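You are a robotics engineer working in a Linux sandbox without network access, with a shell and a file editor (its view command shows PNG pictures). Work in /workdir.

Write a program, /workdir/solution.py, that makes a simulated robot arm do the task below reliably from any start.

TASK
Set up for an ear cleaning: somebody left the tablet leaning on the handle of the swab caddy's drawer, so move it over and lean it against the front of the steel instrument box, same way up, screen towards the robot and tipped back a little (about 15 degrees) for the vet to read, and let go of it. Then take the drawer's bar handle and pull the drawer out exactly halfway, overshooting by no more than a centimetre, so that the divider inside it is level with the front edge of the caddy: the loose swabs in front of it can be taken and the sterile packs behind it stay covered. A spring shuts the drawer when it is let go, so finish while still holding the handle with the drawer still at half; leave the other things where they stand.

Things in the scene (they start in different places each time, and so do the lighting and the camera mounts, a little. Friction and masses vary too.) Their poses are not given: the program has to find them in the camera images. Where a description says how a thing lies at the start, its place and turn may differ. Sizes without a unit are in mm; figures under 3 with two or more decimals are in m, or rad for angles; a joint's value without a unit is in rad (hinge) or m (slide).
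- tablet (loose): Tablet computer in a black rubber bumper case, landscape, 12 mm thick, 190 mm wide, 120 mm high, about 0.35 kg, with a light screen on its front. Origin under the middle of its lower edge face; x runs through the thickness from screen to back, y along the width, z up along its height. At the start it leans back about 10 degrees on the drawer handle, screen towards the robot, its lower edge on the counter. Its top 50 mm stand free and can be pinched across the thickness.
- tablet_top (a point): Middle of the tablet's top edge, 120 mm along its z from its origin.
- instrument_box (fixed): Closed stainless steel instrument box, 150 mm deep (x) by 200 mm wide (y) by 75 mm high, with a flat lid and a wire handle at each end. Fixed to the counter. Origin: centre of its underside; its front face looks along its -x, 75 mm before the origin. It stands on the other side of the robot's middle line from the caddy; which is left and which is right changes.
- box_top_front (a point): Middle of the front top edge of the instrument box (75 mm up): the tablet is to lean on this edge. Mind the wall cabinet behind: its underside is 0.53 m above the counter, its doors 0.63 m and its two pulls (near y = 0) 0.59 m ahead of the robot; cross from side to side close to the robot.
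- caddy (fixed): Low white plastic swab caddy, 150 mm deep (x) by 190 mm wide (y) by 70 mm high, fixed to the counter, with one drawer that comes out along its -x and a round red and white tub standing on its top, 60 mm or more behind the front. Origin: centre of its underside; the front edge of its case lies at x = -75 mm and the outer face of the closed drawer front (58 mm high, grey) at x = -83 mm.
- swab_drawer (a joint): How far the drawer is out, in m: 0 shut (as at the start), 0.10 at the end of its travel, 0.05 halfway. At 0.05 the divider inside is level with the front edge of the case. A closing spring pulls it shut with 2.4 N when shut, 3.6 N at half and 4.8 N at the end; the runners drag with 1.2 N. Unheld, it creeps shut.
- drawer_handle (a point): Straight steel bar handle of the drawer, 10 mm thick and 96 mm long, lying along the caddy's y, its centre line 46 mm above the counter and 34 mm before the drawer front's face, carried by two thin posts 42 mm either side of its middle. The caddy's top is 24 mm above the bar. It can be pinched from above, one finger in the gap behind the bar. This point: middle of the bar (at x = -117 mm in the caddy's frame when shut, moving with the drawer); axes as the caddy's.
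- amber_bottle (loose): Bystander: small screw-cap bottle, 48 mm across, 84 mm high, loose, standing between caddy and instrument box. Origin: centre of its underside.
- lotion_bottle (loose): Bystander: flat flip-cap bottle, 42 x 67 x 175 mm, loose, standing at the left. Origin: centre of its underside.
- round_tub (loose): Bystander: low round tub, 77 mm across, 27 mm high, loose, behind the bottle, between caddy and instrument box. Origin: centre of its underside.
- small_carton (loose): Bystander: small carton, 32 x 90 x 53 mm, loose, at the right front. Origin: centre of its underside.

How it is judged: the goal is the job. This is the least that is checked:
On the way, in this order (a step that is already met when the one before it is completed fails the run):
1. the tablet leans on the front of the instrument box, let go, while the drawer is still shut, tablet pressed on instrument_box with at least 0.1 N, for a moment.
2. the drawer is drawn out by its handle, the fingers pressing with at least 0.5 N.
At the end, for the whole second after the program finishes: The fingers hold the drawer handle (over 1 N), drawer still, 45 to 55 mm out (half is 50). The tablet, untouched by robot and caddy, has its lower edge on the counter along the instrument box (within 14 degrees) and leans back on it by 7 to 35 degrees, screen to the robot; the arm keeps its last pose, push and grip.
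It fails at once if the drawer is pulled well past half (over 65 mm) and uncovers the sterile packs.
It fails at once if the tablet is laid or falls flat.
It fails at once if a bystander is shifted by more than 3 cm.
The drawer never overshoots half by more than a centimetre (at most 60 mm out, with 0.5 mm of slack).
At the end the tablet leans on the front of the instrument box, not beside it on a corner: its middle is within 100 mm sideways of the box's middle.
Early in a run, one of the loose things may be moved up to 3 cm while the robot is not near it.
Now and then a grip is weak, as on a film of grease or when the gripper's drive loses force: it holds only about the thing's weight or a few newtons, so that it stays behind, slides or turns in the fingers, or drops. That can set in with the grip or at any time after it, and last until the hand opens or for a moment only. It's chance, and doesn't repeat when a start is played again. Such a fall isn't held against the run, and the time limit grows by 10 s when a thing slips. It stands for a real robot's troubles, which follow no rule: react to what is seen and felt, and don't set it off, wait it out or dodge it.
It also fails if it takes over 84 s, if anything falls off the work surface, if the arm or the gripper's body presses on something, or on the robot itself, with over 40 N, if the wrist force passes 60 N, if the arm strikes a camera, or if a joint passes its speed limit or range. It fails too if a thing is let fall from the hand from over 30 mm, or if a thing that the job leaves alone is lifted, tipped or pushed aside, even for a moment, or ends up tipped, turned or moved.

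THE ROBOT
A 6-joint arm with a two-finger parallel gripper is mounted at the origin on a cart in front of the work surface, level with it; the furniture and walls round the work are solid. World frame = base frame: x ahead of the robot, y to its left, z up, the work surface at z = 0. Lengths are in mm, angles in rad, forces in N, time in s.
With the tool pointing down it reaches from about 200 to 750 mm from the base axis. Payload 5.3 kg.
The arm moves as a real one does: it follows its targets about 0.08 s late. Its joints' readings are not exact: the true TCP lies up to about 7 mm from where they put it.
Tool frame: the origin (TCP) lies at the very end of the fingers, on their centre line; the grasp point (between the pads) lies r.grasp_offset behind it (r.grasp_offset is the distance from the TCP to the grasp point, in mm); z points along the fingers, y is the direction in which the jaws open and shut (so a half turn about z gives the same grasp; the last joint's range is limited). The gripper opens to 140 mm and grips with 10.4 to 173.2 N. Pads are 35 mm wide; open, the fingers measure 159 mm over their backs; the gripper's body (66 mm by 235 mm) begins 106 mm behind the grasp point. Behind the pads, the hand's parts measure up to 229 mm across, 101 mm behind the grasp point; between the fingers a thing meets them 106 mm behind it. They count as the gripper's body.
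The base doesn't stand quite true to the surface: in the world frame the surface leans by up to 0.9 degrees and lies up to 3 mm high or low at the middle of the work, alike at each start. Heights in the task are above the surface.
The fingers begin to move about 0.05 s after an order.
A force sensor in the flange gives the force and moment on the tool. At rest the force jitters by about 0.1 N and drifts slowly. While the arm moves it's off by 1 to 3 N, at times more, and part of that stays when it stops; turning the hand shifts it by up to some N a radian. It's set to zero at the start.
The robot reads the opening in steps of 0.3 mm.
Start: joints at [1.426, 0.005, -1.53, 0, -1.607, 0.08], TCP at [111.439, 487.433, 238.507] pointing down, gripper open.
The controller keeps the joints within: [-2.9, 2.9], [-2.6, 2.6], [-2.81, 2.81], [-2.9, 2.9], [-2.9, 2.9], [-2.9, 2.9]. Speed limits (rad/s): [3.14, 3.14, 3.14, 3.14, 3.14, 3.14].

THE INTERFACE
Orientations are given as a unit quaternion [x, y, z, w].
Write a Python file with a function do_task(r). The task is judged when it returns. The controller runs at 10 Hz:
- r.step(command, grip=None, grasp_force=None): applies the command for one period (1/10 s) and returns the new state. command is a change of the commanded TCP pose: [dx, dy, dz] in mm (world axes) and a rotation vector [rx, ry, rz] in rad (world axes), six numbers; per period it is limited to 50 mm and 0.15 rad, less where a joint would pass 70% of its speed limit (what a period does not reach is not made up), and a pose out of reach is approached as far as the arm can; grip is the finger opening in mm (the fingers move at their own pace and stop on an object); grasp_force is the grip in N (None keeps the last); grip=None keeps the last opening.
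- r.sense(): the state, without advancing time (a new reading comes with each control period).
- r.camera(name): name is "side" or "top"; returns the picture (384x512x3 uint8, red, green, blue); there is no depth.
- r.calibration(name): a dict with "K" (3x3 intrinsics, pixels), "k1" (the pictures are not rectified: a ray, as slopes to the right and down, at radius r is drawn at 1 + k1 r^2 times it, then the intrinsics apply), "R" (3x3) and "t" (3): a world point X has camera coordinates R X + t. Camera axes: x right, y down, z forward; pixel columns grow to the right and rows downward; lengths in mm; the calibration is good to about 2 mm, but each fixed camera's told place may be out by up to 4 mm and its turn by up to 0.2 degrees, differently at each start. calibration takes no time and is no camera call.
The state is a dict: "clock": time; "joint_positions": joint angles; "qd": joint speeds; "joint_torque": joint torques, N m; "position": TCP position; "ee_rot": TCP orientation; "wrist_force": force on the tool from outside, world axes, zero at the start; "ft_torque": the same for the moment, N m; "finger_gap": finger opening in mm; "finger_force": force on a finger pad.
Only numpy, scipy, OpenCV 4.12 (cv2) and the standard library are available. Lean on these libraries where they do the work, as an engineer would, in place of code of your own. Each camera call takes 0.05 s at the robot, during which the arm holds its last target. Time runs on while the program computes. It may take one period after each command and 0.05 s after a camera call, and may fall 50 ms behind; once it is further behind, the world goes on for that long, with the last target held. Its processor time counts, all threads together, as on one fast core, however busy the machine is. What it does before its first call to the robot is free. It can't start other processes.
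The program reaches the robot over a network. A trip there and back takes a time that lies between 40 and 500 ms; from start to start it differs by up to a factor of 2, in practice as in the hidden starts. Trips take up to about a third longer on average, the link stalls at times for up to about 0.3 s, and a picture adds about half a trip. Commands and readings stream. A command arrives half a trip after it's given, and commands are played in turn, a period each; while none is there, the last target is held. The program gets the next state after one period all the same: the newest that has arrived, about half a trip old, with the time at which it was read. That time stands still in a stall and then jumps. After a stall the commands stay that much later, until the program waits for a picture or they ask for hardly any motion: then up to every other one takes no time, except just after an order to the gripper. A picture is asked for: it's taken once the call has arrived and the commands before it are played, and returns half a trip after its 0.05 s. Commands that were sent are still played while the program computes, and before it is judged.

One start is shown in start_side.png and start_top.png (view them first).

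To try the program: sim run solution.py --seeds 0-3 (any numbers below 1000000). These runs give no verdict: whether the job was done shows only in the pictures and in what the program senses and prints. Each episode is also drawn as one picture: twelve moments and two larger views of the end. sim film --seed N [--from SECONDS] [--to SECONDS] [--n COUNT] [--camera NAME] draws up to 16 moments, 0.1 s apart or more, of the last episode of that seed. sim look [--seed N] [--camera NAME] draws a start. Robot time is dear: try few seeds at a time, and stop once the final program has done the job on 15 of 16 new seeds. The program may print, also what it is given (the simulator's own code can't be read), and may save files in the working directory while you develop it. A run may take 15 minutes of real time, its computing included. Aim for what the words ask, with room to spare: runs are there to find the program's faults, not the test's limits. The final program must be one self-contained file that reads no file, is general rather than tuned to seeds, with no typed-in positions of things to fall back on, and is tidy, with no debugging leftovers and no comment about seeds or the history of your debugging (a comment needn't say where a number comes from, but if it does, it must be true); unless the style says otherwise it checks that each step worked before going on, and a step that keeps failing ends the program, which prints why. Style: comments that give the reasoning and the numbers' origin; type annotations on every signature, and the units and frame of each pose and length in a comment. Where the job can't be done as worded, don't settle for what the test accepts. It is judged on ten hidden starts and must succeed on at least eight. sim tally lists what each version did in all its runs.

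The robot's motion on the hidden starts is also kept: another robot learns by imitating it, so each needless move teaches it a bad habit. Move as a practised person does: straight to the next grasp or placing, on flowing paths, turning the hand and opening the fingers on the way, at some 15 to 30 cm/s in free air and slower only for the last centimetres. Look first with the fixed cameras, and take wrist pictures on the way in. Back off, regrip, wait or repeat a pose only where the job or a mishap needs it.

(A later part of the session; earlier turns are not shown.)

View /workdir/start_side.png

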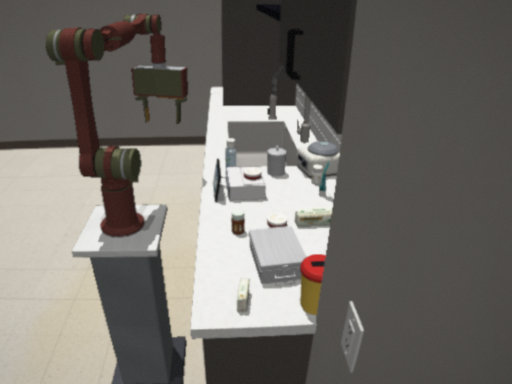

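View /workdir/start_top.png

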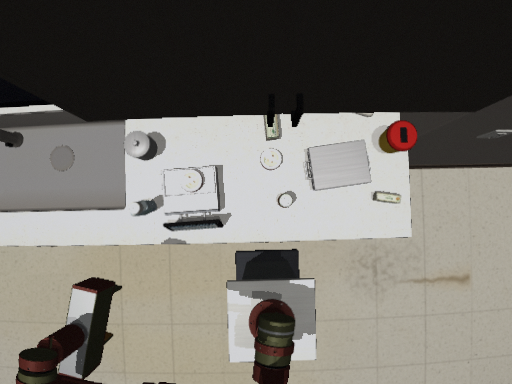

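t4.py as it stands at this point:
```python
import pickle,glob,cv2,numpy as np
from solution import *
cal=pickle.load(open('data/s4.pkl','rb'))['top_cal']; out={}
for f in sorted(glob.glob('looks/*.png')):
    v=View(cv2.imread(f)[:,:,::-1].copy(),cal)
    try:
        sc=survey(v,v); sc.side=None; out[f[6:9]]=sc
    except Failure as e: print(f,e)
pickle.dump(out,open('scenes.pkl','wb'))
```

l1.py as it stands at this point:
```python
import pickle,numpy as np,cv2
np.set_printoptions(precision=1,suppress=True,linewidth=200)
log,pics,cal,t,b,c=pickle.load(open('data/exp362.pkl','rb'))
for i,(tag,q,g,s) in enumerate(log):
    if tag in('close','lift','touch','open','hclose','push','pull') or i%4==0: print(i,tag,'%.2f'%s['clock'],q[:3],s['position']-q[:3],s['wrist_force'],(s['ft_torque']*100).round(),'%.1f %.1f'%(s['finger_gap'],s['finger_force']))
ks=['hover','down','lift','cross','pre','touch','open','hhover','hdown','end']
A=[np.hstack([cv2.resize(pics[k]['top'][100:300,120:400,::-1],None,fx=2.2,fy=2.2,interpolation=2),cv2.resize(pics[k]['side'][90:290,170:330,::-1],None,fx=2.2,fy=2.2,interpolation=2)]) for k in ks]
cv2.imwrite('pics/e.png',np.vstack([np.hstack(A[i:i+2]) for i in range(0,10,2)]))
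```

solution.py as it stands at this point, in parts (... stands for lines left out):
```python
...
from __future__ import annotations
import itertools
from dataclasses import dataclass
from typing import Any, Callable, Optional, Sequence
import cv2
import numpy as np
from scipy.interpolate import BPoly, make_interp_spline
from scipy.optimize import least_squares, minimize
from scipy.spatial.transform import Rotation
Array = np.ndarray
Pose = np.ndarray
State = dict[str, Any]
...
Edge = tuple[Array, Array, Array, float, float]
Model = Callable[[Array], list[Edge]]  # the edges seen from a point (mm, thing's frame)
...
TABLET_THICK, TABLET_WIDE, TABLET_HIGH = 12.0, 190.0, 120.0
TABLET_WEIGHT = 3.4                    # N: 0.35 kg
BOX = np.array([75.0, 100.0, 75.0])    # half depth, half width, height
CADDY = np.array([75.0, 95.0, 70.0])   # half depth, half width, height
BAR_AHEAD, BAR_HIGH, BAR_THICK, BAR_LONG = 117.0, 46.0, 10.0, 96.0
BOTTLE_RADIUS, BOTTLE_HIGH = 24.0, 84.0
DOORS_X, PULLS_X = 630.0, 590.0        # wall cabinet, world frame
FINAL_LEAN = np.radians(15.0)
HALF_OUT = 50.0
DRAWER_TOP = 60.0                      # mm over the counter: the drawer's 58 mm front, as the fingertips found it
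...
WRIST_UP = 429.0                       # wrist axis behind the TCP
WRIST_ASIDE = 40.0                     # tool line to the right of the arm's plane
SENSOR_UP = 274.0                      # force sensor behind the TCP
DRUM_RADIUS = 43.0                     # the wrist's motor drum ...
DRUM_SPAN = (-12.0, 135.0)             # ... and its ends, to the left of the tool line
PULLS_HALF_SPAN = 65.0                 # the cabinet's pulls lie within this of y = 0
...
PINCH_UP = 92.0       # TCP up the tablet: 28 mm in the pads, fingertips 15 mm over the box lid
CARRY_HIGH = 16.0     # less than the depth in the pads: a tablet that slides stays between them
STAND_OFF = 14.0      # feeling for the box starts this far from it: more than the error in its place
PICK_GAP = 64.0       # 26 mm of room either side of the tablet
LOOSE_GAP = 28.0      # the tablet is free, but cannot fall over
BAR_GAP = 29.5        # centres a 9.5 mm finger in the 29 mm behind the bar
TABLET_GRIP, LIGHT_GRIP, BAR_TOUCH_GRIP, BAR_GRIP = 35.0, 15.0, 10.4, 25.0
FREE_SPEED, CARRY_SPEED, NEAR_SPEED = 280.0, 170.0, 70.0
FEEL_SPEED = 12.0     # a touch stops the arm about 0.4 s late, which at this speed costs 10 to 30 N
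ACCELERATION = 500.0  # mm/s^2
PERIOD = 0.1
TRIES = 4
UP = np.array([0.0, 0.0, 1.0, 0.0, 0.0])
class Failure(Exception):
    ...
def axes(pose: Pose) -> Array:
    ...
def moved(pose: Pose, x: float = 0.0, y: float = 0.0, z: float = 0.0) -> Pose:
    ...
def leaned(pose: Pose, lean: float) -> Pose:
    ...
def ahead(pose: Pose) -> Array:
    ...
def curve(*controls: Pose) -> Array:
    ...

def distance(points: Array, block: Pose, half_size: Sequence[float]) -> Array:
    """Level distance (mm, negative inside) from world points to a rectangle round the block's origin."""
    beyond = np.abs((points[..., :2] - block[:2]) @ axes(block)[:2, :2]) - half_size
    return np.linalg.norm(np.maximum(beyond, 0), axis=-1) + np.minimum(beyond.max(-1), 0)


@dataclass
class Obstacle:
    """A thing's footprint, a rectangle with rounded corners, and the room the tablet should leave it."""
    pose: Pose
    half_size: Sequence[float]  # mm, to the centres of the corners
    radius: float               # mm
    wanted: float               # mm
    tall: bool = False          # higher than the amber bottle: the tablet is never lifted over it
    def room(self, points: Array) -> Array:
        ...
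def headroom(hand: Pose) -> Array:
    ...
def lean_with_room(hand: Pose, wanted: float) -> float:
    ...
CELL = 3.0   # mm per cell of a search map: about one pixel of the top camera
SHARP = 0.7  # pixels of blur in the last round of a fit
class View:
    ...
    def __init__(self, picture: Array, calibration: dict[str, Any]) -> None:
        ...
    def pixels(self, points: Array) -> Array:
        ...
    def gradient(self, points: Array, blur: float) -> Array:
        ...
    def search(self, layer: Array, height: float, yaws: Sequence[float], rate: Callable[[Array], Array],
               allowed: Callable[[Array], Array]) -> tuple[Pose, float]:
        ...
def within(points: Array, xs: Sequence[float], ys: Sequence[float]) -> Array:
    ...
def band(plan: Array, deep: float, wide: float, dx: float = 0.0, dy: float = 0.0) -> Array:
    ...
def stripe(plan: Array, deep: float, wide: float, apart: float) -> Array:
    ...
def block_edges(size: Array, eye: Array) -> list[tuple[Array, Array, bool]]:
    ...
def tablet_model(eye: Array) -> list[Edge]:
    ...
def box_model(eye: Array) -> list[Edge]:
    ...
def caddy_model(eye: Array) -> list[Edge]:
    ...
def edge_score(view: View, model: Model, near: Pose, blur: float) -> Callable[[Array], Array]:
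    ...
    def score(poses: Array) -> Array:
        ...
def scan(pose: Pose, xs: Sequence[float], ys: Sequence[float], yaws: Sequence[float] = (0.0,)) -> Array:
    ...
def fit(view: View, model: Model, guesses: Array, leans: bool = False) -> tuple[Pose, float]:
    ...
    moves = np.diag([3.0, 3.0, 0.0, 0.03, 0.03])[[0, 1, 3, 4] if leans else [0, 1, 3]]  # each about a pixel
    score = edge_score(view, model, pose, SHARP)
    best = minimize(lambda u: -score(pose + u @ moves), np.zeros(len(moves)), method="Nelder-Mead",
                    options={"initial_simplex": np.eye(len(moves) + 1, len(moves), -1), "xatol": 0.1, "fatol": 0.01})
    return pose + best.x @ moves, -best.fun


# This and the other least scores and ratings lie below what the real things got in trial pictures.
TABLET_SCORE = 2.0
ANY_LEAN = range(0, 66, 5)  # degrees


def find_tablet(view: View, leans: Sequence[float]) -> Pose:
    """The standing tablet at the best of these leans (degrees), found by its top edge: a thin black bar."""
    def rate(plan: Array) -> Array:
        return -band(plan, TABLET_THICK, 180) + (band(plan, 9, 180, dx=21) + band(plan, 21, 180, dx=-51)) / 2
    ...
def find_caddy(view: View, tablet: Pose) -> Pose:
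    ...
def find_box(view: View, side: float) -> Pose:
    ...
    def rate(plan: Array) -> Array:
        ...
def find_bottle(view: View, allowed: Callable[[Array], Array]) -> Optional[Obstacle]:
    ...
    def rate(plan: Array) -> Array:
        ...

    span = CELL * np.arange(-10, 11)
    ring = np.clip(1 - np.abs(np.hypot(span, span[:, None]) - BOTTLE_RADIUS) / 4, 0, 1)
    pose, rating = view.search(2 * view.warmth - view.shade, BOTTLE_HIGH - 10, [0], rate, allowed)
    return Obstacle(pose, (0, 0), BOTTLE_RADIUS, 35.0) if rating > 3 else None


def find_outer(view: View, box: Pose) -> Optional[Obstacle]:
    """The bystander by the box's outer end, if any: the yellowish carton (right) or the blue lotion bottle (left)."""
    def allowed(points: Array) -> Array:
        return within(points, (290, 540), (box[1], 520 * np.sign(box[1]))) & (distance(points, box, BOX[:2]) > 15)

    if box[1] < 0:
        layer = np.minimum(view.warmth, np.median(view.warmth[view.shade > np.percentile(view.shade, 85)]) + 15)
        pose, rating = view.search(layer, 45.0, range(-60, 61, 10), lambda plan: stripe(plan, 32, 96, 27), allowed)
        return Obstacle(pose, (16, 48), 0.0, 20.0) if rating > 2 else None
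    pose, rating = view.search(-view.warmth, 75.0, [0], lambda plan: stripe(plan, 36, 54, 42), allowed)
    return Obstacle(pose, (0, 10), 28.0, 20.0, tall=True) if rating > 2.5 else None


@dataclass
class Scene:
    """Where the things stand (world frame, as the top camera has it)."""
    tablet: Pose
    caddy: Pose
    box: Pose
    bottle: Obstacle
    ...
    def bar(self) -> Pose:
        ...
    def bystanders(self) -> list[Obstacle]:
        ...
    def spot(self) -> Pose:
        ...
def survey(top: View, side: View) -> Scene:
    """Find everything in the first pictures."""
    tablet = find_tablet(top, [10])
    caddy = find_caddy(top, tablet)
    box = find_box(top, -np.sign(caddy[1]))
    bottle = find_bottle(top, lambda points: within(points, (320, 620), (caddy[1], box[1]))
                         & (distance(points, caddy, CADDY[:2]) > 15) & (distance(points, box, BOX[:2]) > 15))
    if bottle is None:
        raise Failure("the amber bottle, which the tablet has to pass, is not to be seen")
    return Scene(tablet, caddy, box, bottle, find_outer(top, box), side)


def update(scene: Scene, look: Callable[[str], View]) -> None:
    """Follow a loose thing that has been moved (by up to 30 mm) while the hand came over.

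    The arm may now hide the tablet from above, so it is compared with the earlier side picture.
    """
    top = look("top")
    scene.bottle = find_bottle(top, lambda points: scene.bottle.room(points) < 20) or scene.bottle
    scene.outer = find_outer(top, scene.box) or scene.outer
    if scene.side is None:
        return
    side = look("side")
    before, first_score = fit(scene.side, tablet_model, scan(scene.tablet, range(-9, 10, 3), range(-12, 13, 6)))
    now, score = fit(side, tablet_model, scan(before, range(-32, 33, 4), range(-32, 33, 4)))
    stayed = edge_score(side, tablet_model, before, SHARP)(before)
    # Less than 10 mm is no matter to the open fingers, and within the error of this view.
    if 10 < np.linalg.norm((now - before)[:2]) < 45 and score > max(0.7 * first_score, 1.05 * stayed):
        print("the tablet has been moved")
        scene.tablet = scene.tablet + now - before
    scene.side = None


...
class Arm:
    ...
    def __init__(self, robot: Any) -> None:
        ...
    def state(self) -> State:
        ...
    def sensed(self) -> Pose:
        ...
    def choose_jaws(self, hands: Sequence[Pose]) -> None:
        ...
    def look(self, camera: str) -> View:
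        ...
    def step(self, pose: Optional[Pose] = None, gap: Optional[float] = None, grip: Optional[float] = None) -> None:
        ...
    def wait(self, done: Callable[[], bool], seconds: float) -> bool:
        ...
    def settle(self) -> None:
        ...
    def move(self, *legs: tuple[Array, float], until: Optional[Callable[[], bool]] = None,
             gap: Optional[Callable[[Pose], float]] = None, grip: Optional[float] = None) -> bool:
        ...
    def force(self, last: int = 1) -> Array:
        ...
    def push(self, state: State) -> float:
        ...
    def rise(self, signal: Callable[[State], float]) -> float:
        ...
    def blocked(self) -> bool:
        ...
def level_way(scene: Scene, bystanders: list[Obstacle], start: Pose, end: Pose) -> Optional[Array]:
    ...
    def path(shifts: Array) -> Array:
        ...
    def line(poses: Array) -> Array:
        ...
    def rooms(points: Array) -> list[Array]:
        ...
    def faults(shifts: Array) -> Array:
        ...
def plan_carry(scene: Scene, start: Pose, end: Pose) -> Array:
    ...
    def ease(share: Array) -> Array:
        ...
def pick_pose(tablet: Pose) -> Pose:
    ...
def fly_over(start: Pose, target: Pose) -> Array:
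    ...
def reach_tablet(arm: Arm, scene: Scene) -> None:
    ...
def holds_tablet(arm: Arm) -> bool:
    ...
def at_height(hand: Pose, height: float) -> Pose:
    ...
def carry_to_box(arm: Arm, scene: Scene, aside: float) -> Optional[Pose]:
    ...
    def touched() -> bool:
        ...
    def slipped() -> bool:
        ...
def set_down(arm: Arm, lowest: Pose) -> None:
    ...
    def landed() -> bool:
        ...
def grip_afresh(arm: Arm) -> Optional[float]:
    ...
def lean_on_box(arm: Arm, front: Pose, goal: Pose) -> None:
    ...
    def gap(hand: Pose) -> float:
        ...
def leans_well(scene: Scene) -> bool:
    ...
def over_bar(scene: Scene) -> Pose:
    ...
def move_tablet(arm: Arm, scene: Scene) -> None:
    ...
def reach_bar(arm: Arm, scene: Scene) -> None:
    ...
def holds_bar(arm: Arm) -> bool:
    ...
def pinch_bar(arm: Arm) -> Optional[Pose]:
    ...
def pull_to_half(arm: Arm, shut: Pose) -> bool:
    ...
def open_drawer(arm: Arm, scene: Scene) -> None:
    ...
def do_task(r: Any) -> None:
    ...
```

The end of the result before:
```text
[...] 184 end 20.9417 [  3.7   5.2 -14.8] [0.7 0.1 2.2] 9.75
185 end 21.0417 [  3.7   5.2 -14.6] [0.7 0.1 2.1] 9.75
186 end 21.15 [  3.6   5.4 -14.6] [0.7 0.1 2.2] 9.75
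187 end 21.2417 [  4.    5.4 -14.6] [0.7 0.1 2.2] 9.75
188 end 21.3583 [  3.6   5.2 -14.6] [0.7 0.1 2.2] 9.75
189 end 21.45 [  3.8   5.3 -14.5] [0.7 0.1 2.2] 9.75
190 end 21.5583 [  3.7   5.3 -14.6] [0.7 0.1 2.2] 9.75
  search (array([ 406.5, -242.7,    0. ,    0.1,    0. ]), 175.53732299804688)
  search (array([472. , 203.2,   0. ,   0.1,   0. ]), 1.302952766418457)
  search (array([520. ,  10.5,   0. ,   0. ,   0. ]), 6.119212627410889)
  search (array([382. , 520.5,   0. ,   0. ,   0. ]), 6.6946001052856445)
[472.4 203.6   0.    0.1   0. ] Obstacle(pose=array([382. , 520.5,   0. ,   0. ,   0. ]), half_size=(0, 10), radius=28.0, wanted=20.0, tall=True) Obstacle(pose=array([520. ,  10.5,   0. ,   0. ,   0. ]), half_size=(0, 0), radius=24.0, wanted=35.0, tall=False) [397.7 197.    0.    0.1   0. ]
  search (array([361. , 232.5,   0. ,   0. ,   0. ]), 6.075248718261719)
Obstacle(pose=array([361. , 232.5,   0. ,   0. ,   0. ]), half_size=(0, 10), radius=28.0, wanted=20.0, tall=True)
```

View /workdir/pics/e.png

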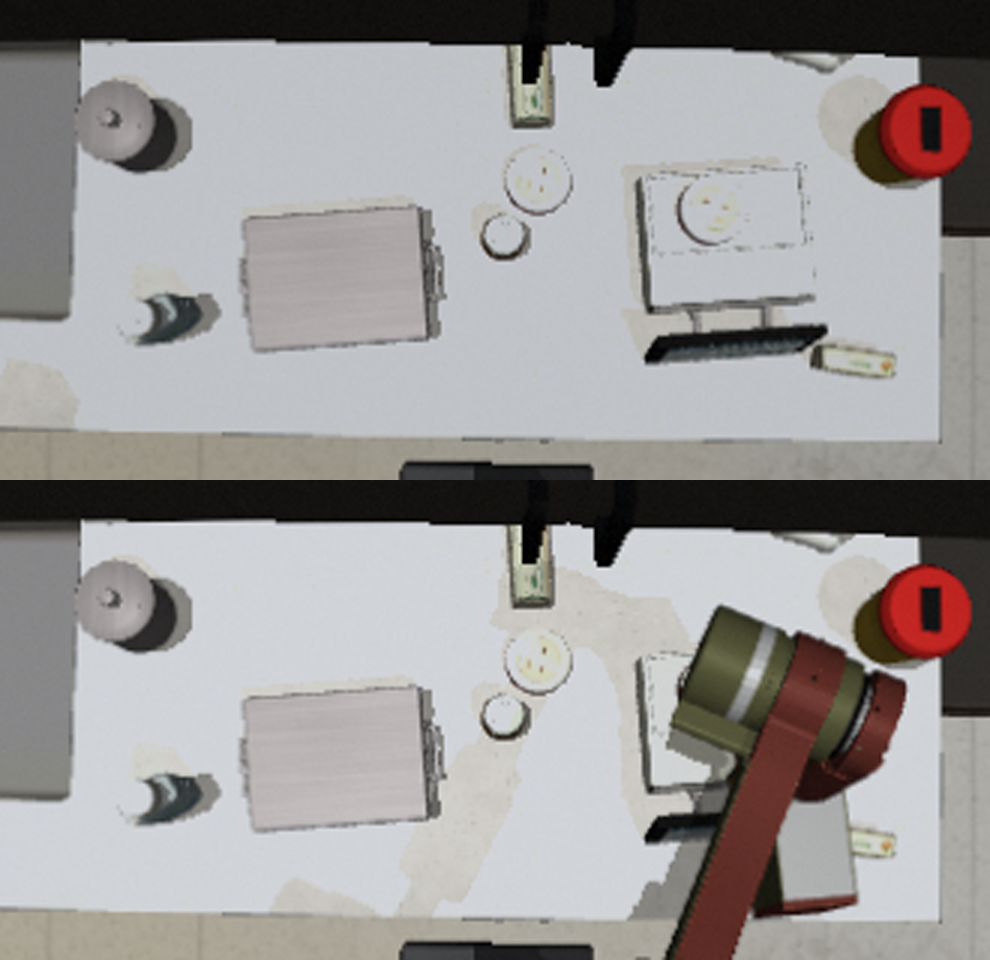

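```bash
cd /workdir && cp solution.py v17.py && python3 - <<'E'
s=open('solution.py').read()
def rep(a,b):
    global s
    assert s.count(a)==1,a
    s=s.replace(a,b)
a=s.index("def find_outer"); b=s.index("@dataclass\nclass Scene")
s=s[:a]+'''def find_outer(view: View, box: Pose, allowed: Callable[[Array], Array]) -> Optional[Obstacle]:
    """The bystander by the box's outer end, if any: the yellowish carton (right) or the blue lotion bottle (left)."""
    def outside(points: Array) -> Array:
        return allowed(points) & (distance(points, box, BOX[:2]) > 15)

    # Only colour on the thing's side of the counter's counts, or bare counter between two shadows would stand out.
    tint = view.warmth - np.median(view.warmth[view.shade > np.percentile(view.shade, 85)])
    if box[1] < 0:
        pose, rating = view.search(np.clip(tint, 0, 15), 45.0, range(-60, 61, 10),
                                   lambda plan: stripe(plan, 32, 96, 27), outside)
        return Obstacle(pose, (16, 48), 0.0, 20.0) if rating > 2 else None
    pose, rating = view.search(np.maximum(-tint, 0), 75.0, [0], lambda plan: stripe(plan, 36, 54, 42), outside)
    return Obstacle(pose, (0, 10), 28.0, 20.0, tall=True) if rating > 2.5 else None


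'''+s[b:]
rep("    return Scene(tablet, caddy, box, bottle, find_outer(top, box), side)","""    outer = find_outer(top, box, lambda points: within(points, (290, 540), (box[1], 520 * np.sign(box[1]))))
    return Scene(tablet, caddy, box, bottle, outer, side)""")
rep("    scene.outer = find_outer(top, scene.box) or scene.outer\n","""    if scene.outer:
        scene.outer = find_outer(top, scene.box, lambda points: distance(points, scene.outer.pose, (0, 0)) < 45) \\
            or scene.outer
""")
open('solution.py','w').write(s)
E
for s in $(seq 1000 1015); do p=$(sim look --seed $s --camera top | sed 's/picture: //'); cp $p looks/$s.png; done
cat > t6.py <<'E'
import pickle,glob,cv2,numpy as np,os
import solution as N, v17 as O
from solution import *
np.set_printoptions(precision=1,suppress=True,linewidth=200)
cal=pickle.load(open('data/s4.pkl','rb'))['top_cal']; rec=[]
_s=View.search
def ss(self,*a): r=_s(self,*a); rec.append(r[1]); return r
View.search=ss
L=[];R=[]
for f in sorted(glob.glob('looks/*.png')):
    im=cv2.imread(f); v=View(im[:,:,::-1].copy(),cal); sc=survey(v,v); r=rec[-1]; old=O.find_outer(O.View(im[:,:,::-1].copy(),cal),sc.box)
    left=sc.box[1]>0; x0=110 if left else 290
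    t=cv2.resize(im[160:250,x0:x0+120],None,fx=1.5,fy=1.5,interpolation=2)
    px=lambda p:tuple(((v.pixels(p[:3])-[x0,160]+.5)*1.5).astype(int).tolist())
    if old: cv2.circle(t,px(old.pose+(75 if left else 45)*UP),2,(255,0,0),-1)
    if sc.outer: cv2.circle(t,px(sc.outer.pose+(75 if left else 45)*UP),12,(0,0,255),1)
    cv2.putText(t,'%s %.1f %d'%(os.path.basename(f)[:-4],r,abs((sc.spot-sc.box)[:3]@axes(sc.box)[:,1])),(2,130),0,.45,(0,0,255))
    (L if left else R).append(t)
for n,T in(('e0',L),('e1',R)):
    while len(T)%10:T.append(T[0]*0)
    cv2.imwrite(f'pics/{n}.png',np.vstack([np.hstack(T[i:i+10]) for i in range(0,len(T),10)]))
E
python3 t6.py
```

View /workdir/pics/e0.png

View /workdir/pics/e1.png

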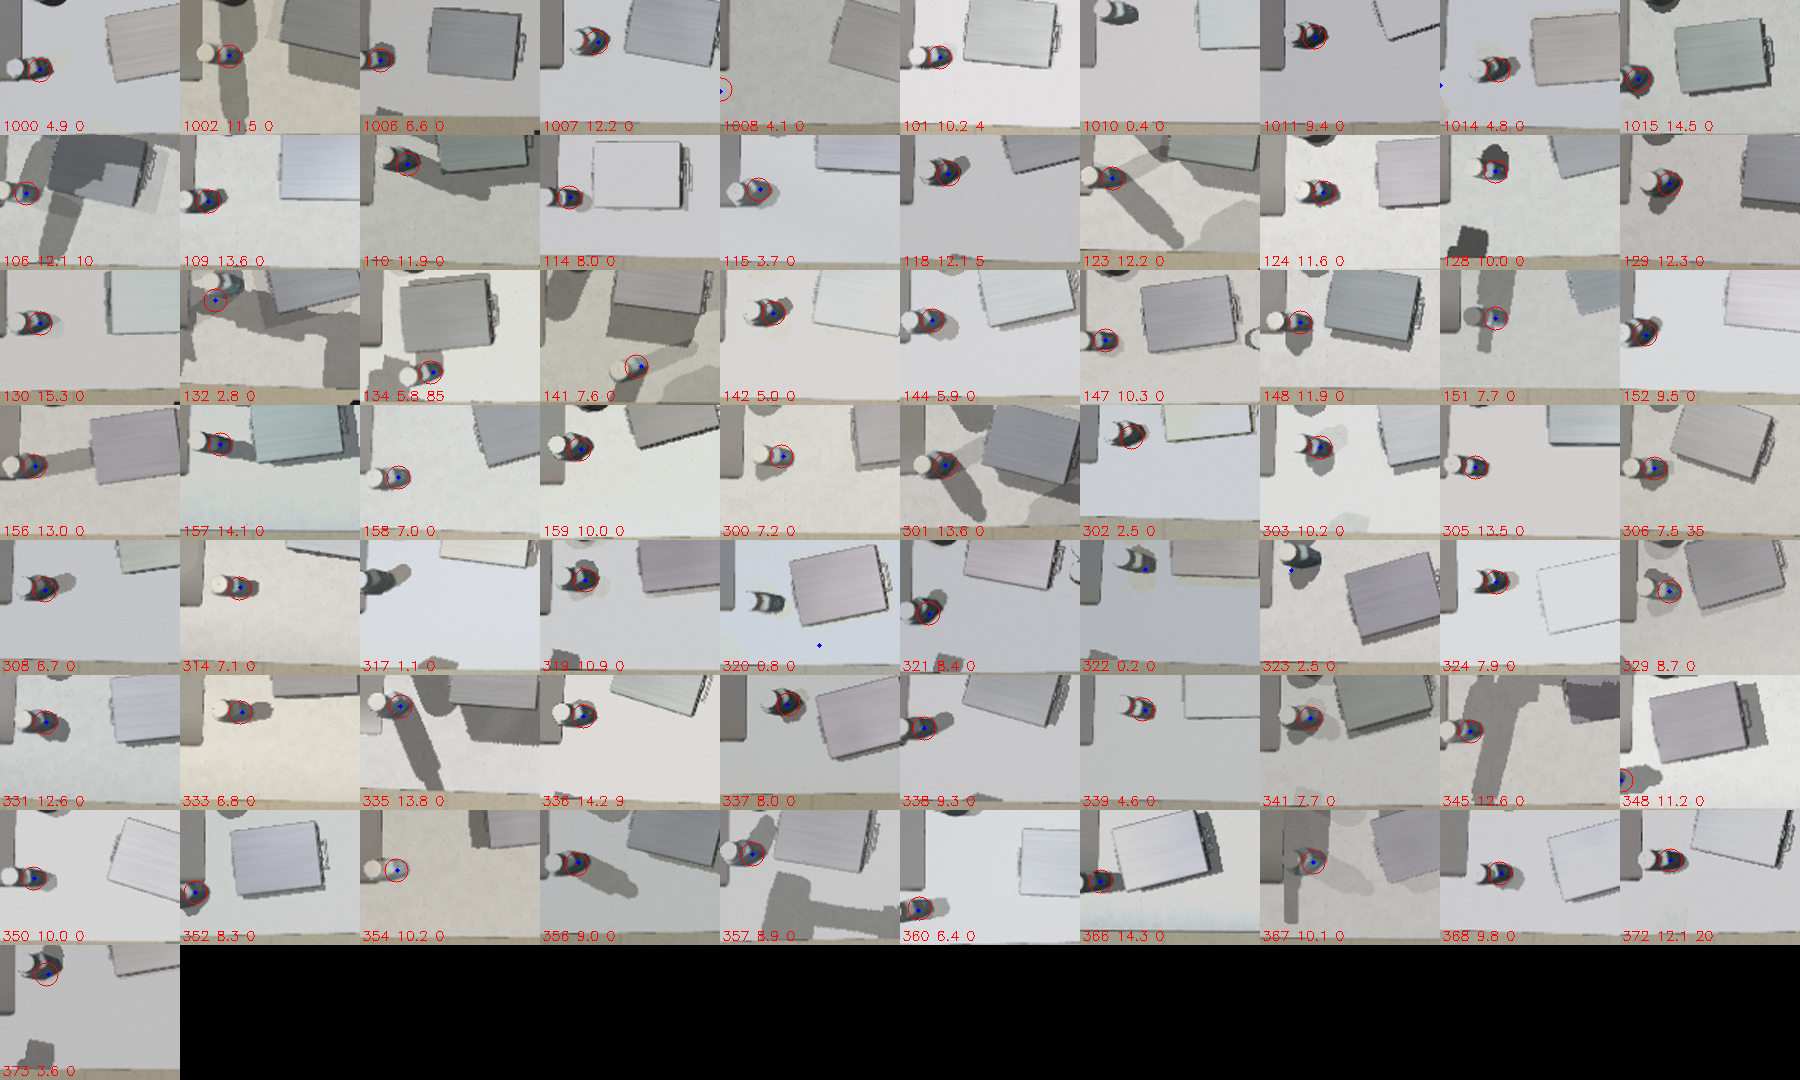

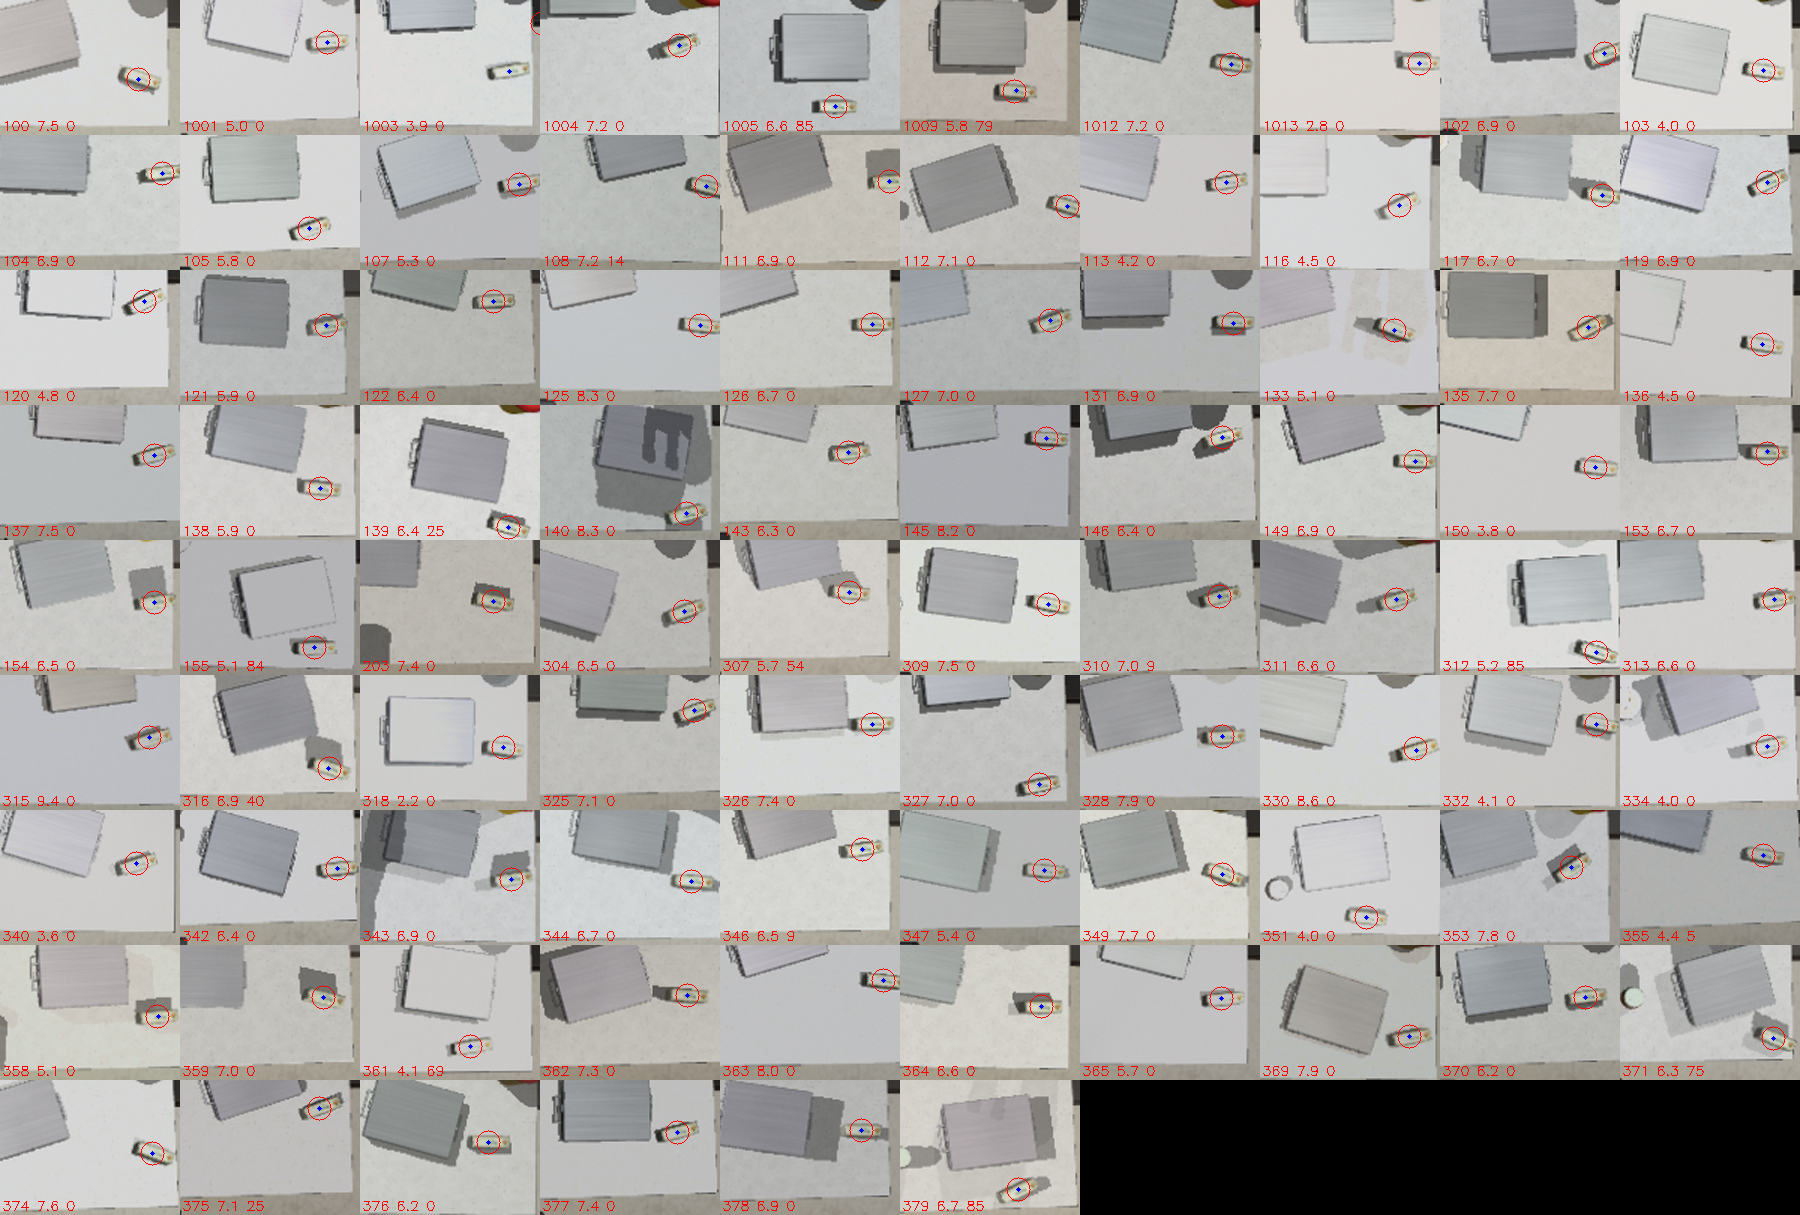

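```bash
cd /workdir && python3 - <<'E'
s=open('solution.py').read()
a=s.index("    # Only colour on the thing's side"); b=s.index("@dataclass\nclass Scene")
s=s[:a]+'''    tint = view.warmth - np.median(view.warmth[view.shade > np.percentile(view.shade, 85)])  # against the counter
    if box[1] < 0:
        layer = np.minimum(tint, 15)
        pose, rating = view.search(layer, 45.0, range(-60, 61, 10), lambda plan: stripe(plan, 32, 96, 27), outside)
        return Obstacle(pose, (16, 48), 0.0, 20.0) if rating > 2 else None
    # Only what is bluer than the counter counts, or bare counter between two warm shadows would stand out.
    pose, rating = view.search(np.maximum(-tint, 0), 75.0, [0], lambda plan: stripe(plan, 36, 54, 42), outside)
    return Obstacle(pose, (0, 10), 28.0, 20.0, tall=True) if rating > 2.5 else None


'''+s[b:]
old=s[s.index("    if scene.outer:\n        scene.outer = find_outer"):s.index("    if scene.side is None:")]
s=s.replace(old,'''    if outer := scene.outer:
        scene.outer = find_outer(top, scene.box, lambda points: distance(points, outer.pose, (0, 0)) < 45) or outer
''')
open('solution.py','w').write(s)
E
cat > t7.py <<'E'
import pickle,glob,numpy as np
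from solution import *
np.set_printoptions(precision=0,suppress=True,linewidth=200)
for f in sorted(glob.glob('logs/r[0-9]*.pkl')):
    log,pics,cal,end=pickle.load(open(f,'rb'))
    if len(pics)<4: continue
    try:
        sc=survey(View(pics[0],cal['top']),View(pics[1],cal['side'])); o=sc.outer; b=sc.bottle
        update(sc,lambda n:View(pics[2 if n=='top' else 3],cal[n]))
        print(f,o and o.pose[:2],o and (sc.outer.pose-o.pose)[:2],(sc.bottle.pose-b.pose)[:2],'spot %.0f'%((sc.spot-sc.box)[:3]@axes(sc.box)[:,1]))
    except Failure as e: print(f,e)
E
python3 t7.py; python3 t4.py; python3 t5.py | grep -e ' ok ' -e 'no free' -e '^asis.*OVER'
```

```text
logs/r1.pkl [454. 408.] [-2.  2.] [-3.  0.] spot -0
logs/r10.pkl [ 452. -429.] [ 1. -2.] [0. 0.] spot 0
logs/r1012.pkl [ 466. -446.] [-2. -1.] [0. 0.] spot 0
logs/r1014.pkl [415. 380.] [0. 0.] [0. 0.] spot -0
logs/r11.pkl [ 446. -449.] [1. 1.] [0. 0.] spot -0
logs/r129.pkl [464. 408.] [0. 0.] [0. 0.] spot 0
logs/r134.pkl [362. 375.] [2. 2.] [-2. -2.] spot -85
logs/r141.pkl [373. 285.] [ 2. -2.] [2. 2.] spot 0
logs/r146.pkl [ 489. -425.] [3. 1.] [0. 0.] spot 0
logs/r155.pkl [ 344. -408.] [0. 2.] [0. 0.] spot 85
logs/r2.pkl [ 466. -450.] [2. 2.] [0. 0.] spot -0
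logs/r203.pkl [ 436. -399.] [-2. -1.] [ 0. -3.] spot -0
logs/r3.pkl [498. 454.] [0. 0.] [0. 0.] spot 0
logs/r351.pkl [ 330. -331.] [-1. -1.] [0. 0.] spot -0
logs/r4.pkl [ 423. -426.] [2. 2.] [0. 0.] spot 0
logs/r5.pkl [475. 442.] [0. 0.] [0. 0.] spot 0
logs/r6.pkl [ 442. -438.] [-1. -2.] [0. 0.] spot 0
logs/r7.pkl [433. 424.] [0. 0.] [0. 0.] spot -0
asis 203 OVER room [ 30.2 126.8] spot 0 [-157.5   85.4] [ -94.8 -276.8]
asis 351 OVER room [47.2 12. ] spot -0 [-52.9 159.7] [-146.3  -36.1]
asis 141 ok 0 bad [ 15.2  -8.3   0.1 294.3   0.   12. ] [ 36.   71.    0.2 373.5   0.   40.5] [120.9 184.4   0.9 451.   85.   86.5]
bottle 282 ok 0 bad [ -3.4  -8.3   0.1 268.5   0.   12. ] [ 39.7  68.7   0.2 373.3   0.   40.6] [147.9 190.9   1.1 459.9  85.   86.5]
outer 274 ok 0 bad [ 15.2 -19.2   0.1 295.9   0.   12. ] [ 36.   69.7   0.2 373.4   0.   40.5] [122.5 205.7   1.2 451.   85.   86.5]
```

```bash
cd /workdir && sim run solution.py --seeds 2000-2007 | grep -v -e 'printed:' -e drawn | sed 's/(forces smoothed.*limit)//'; sim tally | tail -1
```

```text
seed 2000: ran (24.57 s, 0.22 s of it while the program computed)
  peaks : {'wrist_N': 31.0, 'joint_speed': 0.31}
    tablet: leans 13.2 deg, turned -0.3 deg, 4.3 mm off the box's edge, 0 mm off its spot
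    drawer: held 50.0 mm out against 4.6 N
seed 2001: ran (27.24 s, 0.13 s of it while the program computed)
  peaks : {'wrist_N': 29.07, 'joint_speed': 0.35}
    tablet: leans 13.8 deg, turned -0.3 deg, 3.9 mm off the box's edge, 3 mm off its spot
    drawer: held 50.0 mm out against 4.6 N
seed 2002: ran (26.28 s, 0.16 s of it while the program computed)
  peaks : {'wrist_N': 23.12, 'joint_speed': 0.31}
    tablet: leans 14.2 deg, turned -0.5 deg, 3.3 mm off the box's edge, 2 mm off its spot
    drawer: held 48.8 mm out against 4.9 N
seed 2003: ran (25.33 s, 0.15 s of it while the program computed)
  peaks : {'wrist_N': 22.07, 'joint_speed': 0.35}
    tablet: leans 14.2 deg, turned -0.4 deg, 4.1 mm off the box's edge, 4 mm off its spot
    drawer: held 48.7 mm out against 4.6 N
seed 2004: ran (27.34 s, 0.14 s of it while the program computed)
  peaks : {'wrist_N': 28.29, 'joint_speed': 0.34}
    tablet: leans 14.4 deg, turned -0.2 deg, 3.4 mm off the box's edge, 4 mm off its spot
    drawer: held 48.9 mm out against 4.4 N
seed 2005: ran (24.75 s, 0.14 s of it while the program computed)
  peaks : {'wrist_N': 27.67, 'joint_speed': 0.35}
    tablet: leans 13.3 deg, turned 0.4 deg, 3.7 mm off the box's edge, 1 mm off its spot
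    drawer: held 50.6 mm out against 4.1 N
seed 2006: ran (23.59 s, 0.18 s of it while the program computed)
  peaks : {'wrist_N': 28.45, 'joint_speed': 0.24}
    tablet: leans 13.3 deg, turned 0.3 deg, 3.5 mm off the box's edge, -1 mm off its spot
    drawer: held 50.0 mm out against 4.6 N
seed 2007: ran (25.55 s, 0.17 s of it while the program computed)
  peaks : {'wrist_N': 29.54, 'joint_speed': 0.36}
    tablet: leans 13.8 deg, turned -0.1 deg, 4.5 mm off the box's edge, 6 mm off its spot
    drawer: held 48.8 mm out against 4.4 N
8 run
version 18, solution.py as it stands: 8 runs, on seeds 2000-2007; peak wrist force 31 N, highest fall 0 mm, largest shift of a thing to be left alone 0 mm
```

```bash
cd /workdir && sim run solution.py --seeds 2008-2015 | grep -v -e 'printed:' -e drawn | sed 's/(forces smoothed.*limit)//'; sim tally | tail -1
python3 - <<'E'
import cv2,glob,numpy as np
T=[]
for s in range(2000,2016):
    im=cv2.imread(glob.glob(f'pics/film_*_{s}.png')[0])
    a=cv2.resize(im[830:990,140:470],None,fx=1.2,fy=1.2,interpolation=2); b=cv2.resize(im[860:1020,830:980],None,fx=1.2,fy=1.2,interpolation=2)
    t=np.hstack([a,b]); cv2.putText(t,str(s),(3,185),0,.6,(0,0,255),2); T.append(t)
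T+=[T[0]*0]*2
cv2.imwrite('pics/e.png',np.vstack([np.hstack(T[i:i+3]) for i in range(0,18,3)]))
E
```

View /workdir/pics/e.png

```text
seed 2008: ran (26.88 s, 0.16 s of it while the program computed)
  peaks : {'wrist_N': 19.79, 'joint_speed': 0.31}
    tablet: leans 14.6 deg, turned -0.1 deg, 3.5 mm off the box's edge, -2 mm off its spot
    drawer: held 49.8 mm out against 4.8 N
seed 2009: ran (26.34 s, 0.17 s of it while the program computed)
  peaks : {'wrist_N': 24.44, 'joint_speed': 0.27}
    tablet: leans 13.8 deg, turned 0.3 deg, 3.5 mm off the box's edge, -2 mm off its spot
    drawer: held 49.9 mm out against 4.7 N
seed 2010: ran (25.23 s, 0.16 s of it while the program computed)
  peaks : {'wrist_N': 26.82, 'joint_speed': 0.27}
    tablet: leans 14.4 deg, turned 0.3 deg, 4.0 mm off the box's edge, -2 mm off its spot
    drawer: held 49.7 mm out against 4.6 N
seed 2011: ran (24.57 s, 0.14 s of it while the program computed)
  peaks : {'wrist_N': 19.63, 'joint_speed': 0.29}
    tablet: leans 13.7 deg, turned -0.1 deg, 3.7 mm off the box's edge, 0 mm off its spot
    drawer: held 48.7 mm out against 4.6 N
seed 2012: ran (23.04 s, 0.14 s of it while the program computed)
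  peaks : {'wrist_N': 20.2, 'joint_speed': 0.25}
    tablet: leans 15.3 deg, turned 0.4 deg, 4.3 mm off the box's edge, -3 mm off its spot
    drawer: held 48.6 mm out against 4.7 N
seed 2013: ran (27.24 s, 0.12 s of it while the program computed)
  peaks : {'wrist_N': 30.55, 'joint_speed': 0.34}
    tablet: leans 13.6 deg, turned -0.2 deg, 3.5 mm off the box's edge, 2 mm off its spot
    drawer: held 50.1 mm out against 4.6 N
seed 2014: ran (23.27 s, 0.14 s of it while the program computed)
  peaks : {'wrist_N': 21.92, 'joint_speed': 0.27}
    tablet: leans 14.0 deg, turned 0.5 deg, 3.1 mm off the box's edge, -3 mm off its spot
    drawer: held 50.1 mm out against 4.6 N
seed 2015: ran (26.17 s, 0.17 s of it while the program computed)
  peaks : {'wrist_N': 29.17, 'joint_speed': 0.26}
    tablet: leans 10.5 deg, turned 0.0 deg, 3.5 mm off the box's edge, -2 mm off its spot
    drawer: held 49.6 mm out against 4.5 N
8 run
version 18, solution.py as it stands: 16 runs, on seeds 2000-2015; peak wrist force 31 N, highest fall 0 mm, largest shift of a thing to be left alone 0 mm
```

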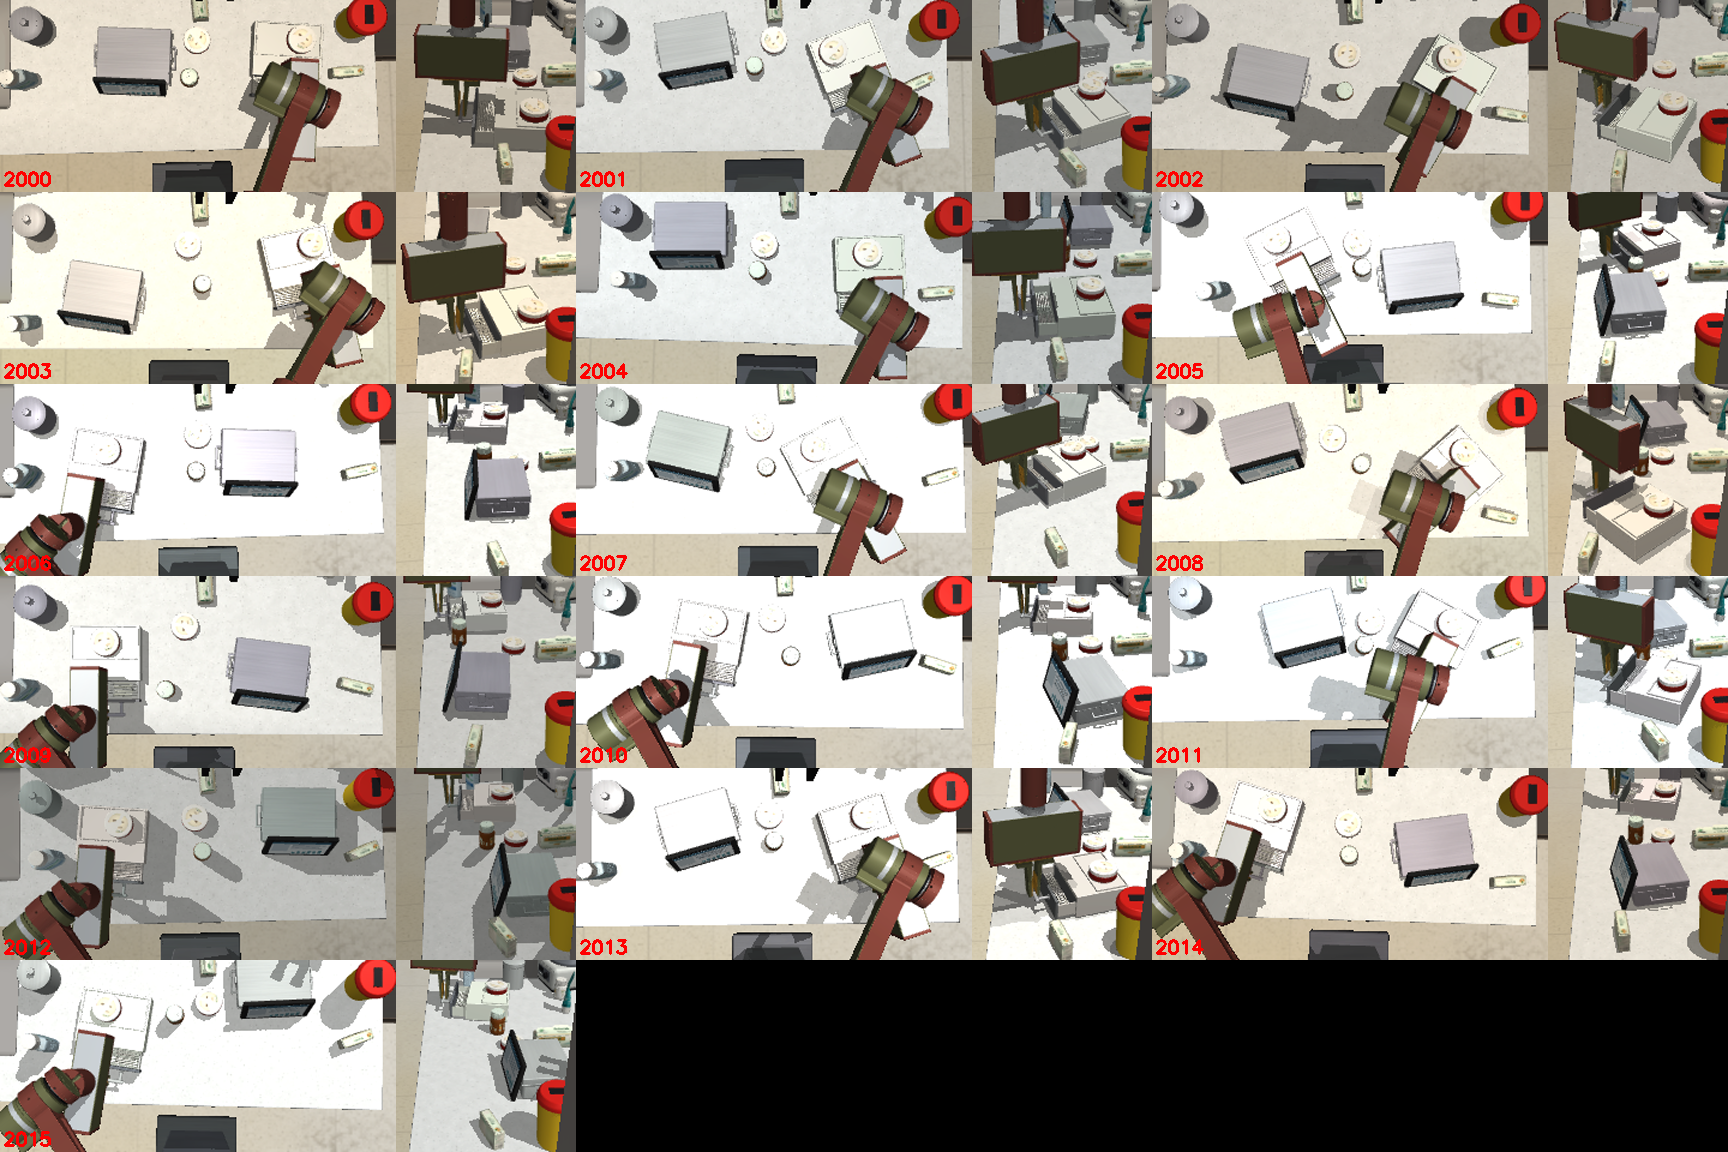

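```bash
cd /workdir && cp solution.py v18.py && python3 - <<'E'
import ast
s=open('solution.py').read()
n=s.replace("# This and the other least scores and ratings lie below what the real things got in trial pictures.\nTABLET_SCORE = 2.0\n","TABLET_SCORE = 2.0  # the least edge score that counts as a tablet\n")
assert n!=s and ast.dump(ast.parse(n))==ast.dump(ast.parse(s)); open('solution.py','w').write(n)
E
sim tally | tail -5; grep -n -i -e seed -e 'open(' -e pickle solution.py; python3 -m pyflakes solution.py 2>&1 | head -3
```

```text
version 15, solution.py: 4 runs, on seeds 200-203; peak wrist force 31 N, highest fall 0 mm, largest shift of a thing to be left alone 0 mm
version 16, dev.py: 4 runs, on seeds 203,351,1012,1014; peak wrist force 32 N, highest fall 0 mm, largest shift of a thing to be left alone 0 mm
version 17, solution.py: 16 runs, on seeds 1000-1015; peak wrist force 44 N, highest fall 5 mm, largest shift of a thing to be left alone 0 mm
version 18, solution.py: 16 runs, on seeds 2000-2015; peak wrist force 31 N, highest fall 0 mm, largest shift of a thing to be left alone 0 mm
The program as it stands hasn't run.
```

```bash
cd /workdir && sim run solution.py --seeds 155 | sed 's/(forces smoothed.*limit)//'; sim tally | tail -1
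```

```text
seed 155: ran (26.06 s, 0.16 s of it while the program computed)
  peaks : {'wrist_N': 30.19, 'joint_speed': 0.29}
  printed:
    tablet: leans 13.1 deg, turned 0.1 deg, 6.3 mm off the box's edge, -4 mm off its spot
    drawer: held 49.8 mm out against 4.4 N
seed 155 drawn, picture: /workdir/pics/film_73_155.png
1 run
version 19, solution.py as it stands: 1 runs, on seeds 155; peak wrist force 30 N, highest fall 0 mm, largest shift of a thing to be left alone 2 mm
```

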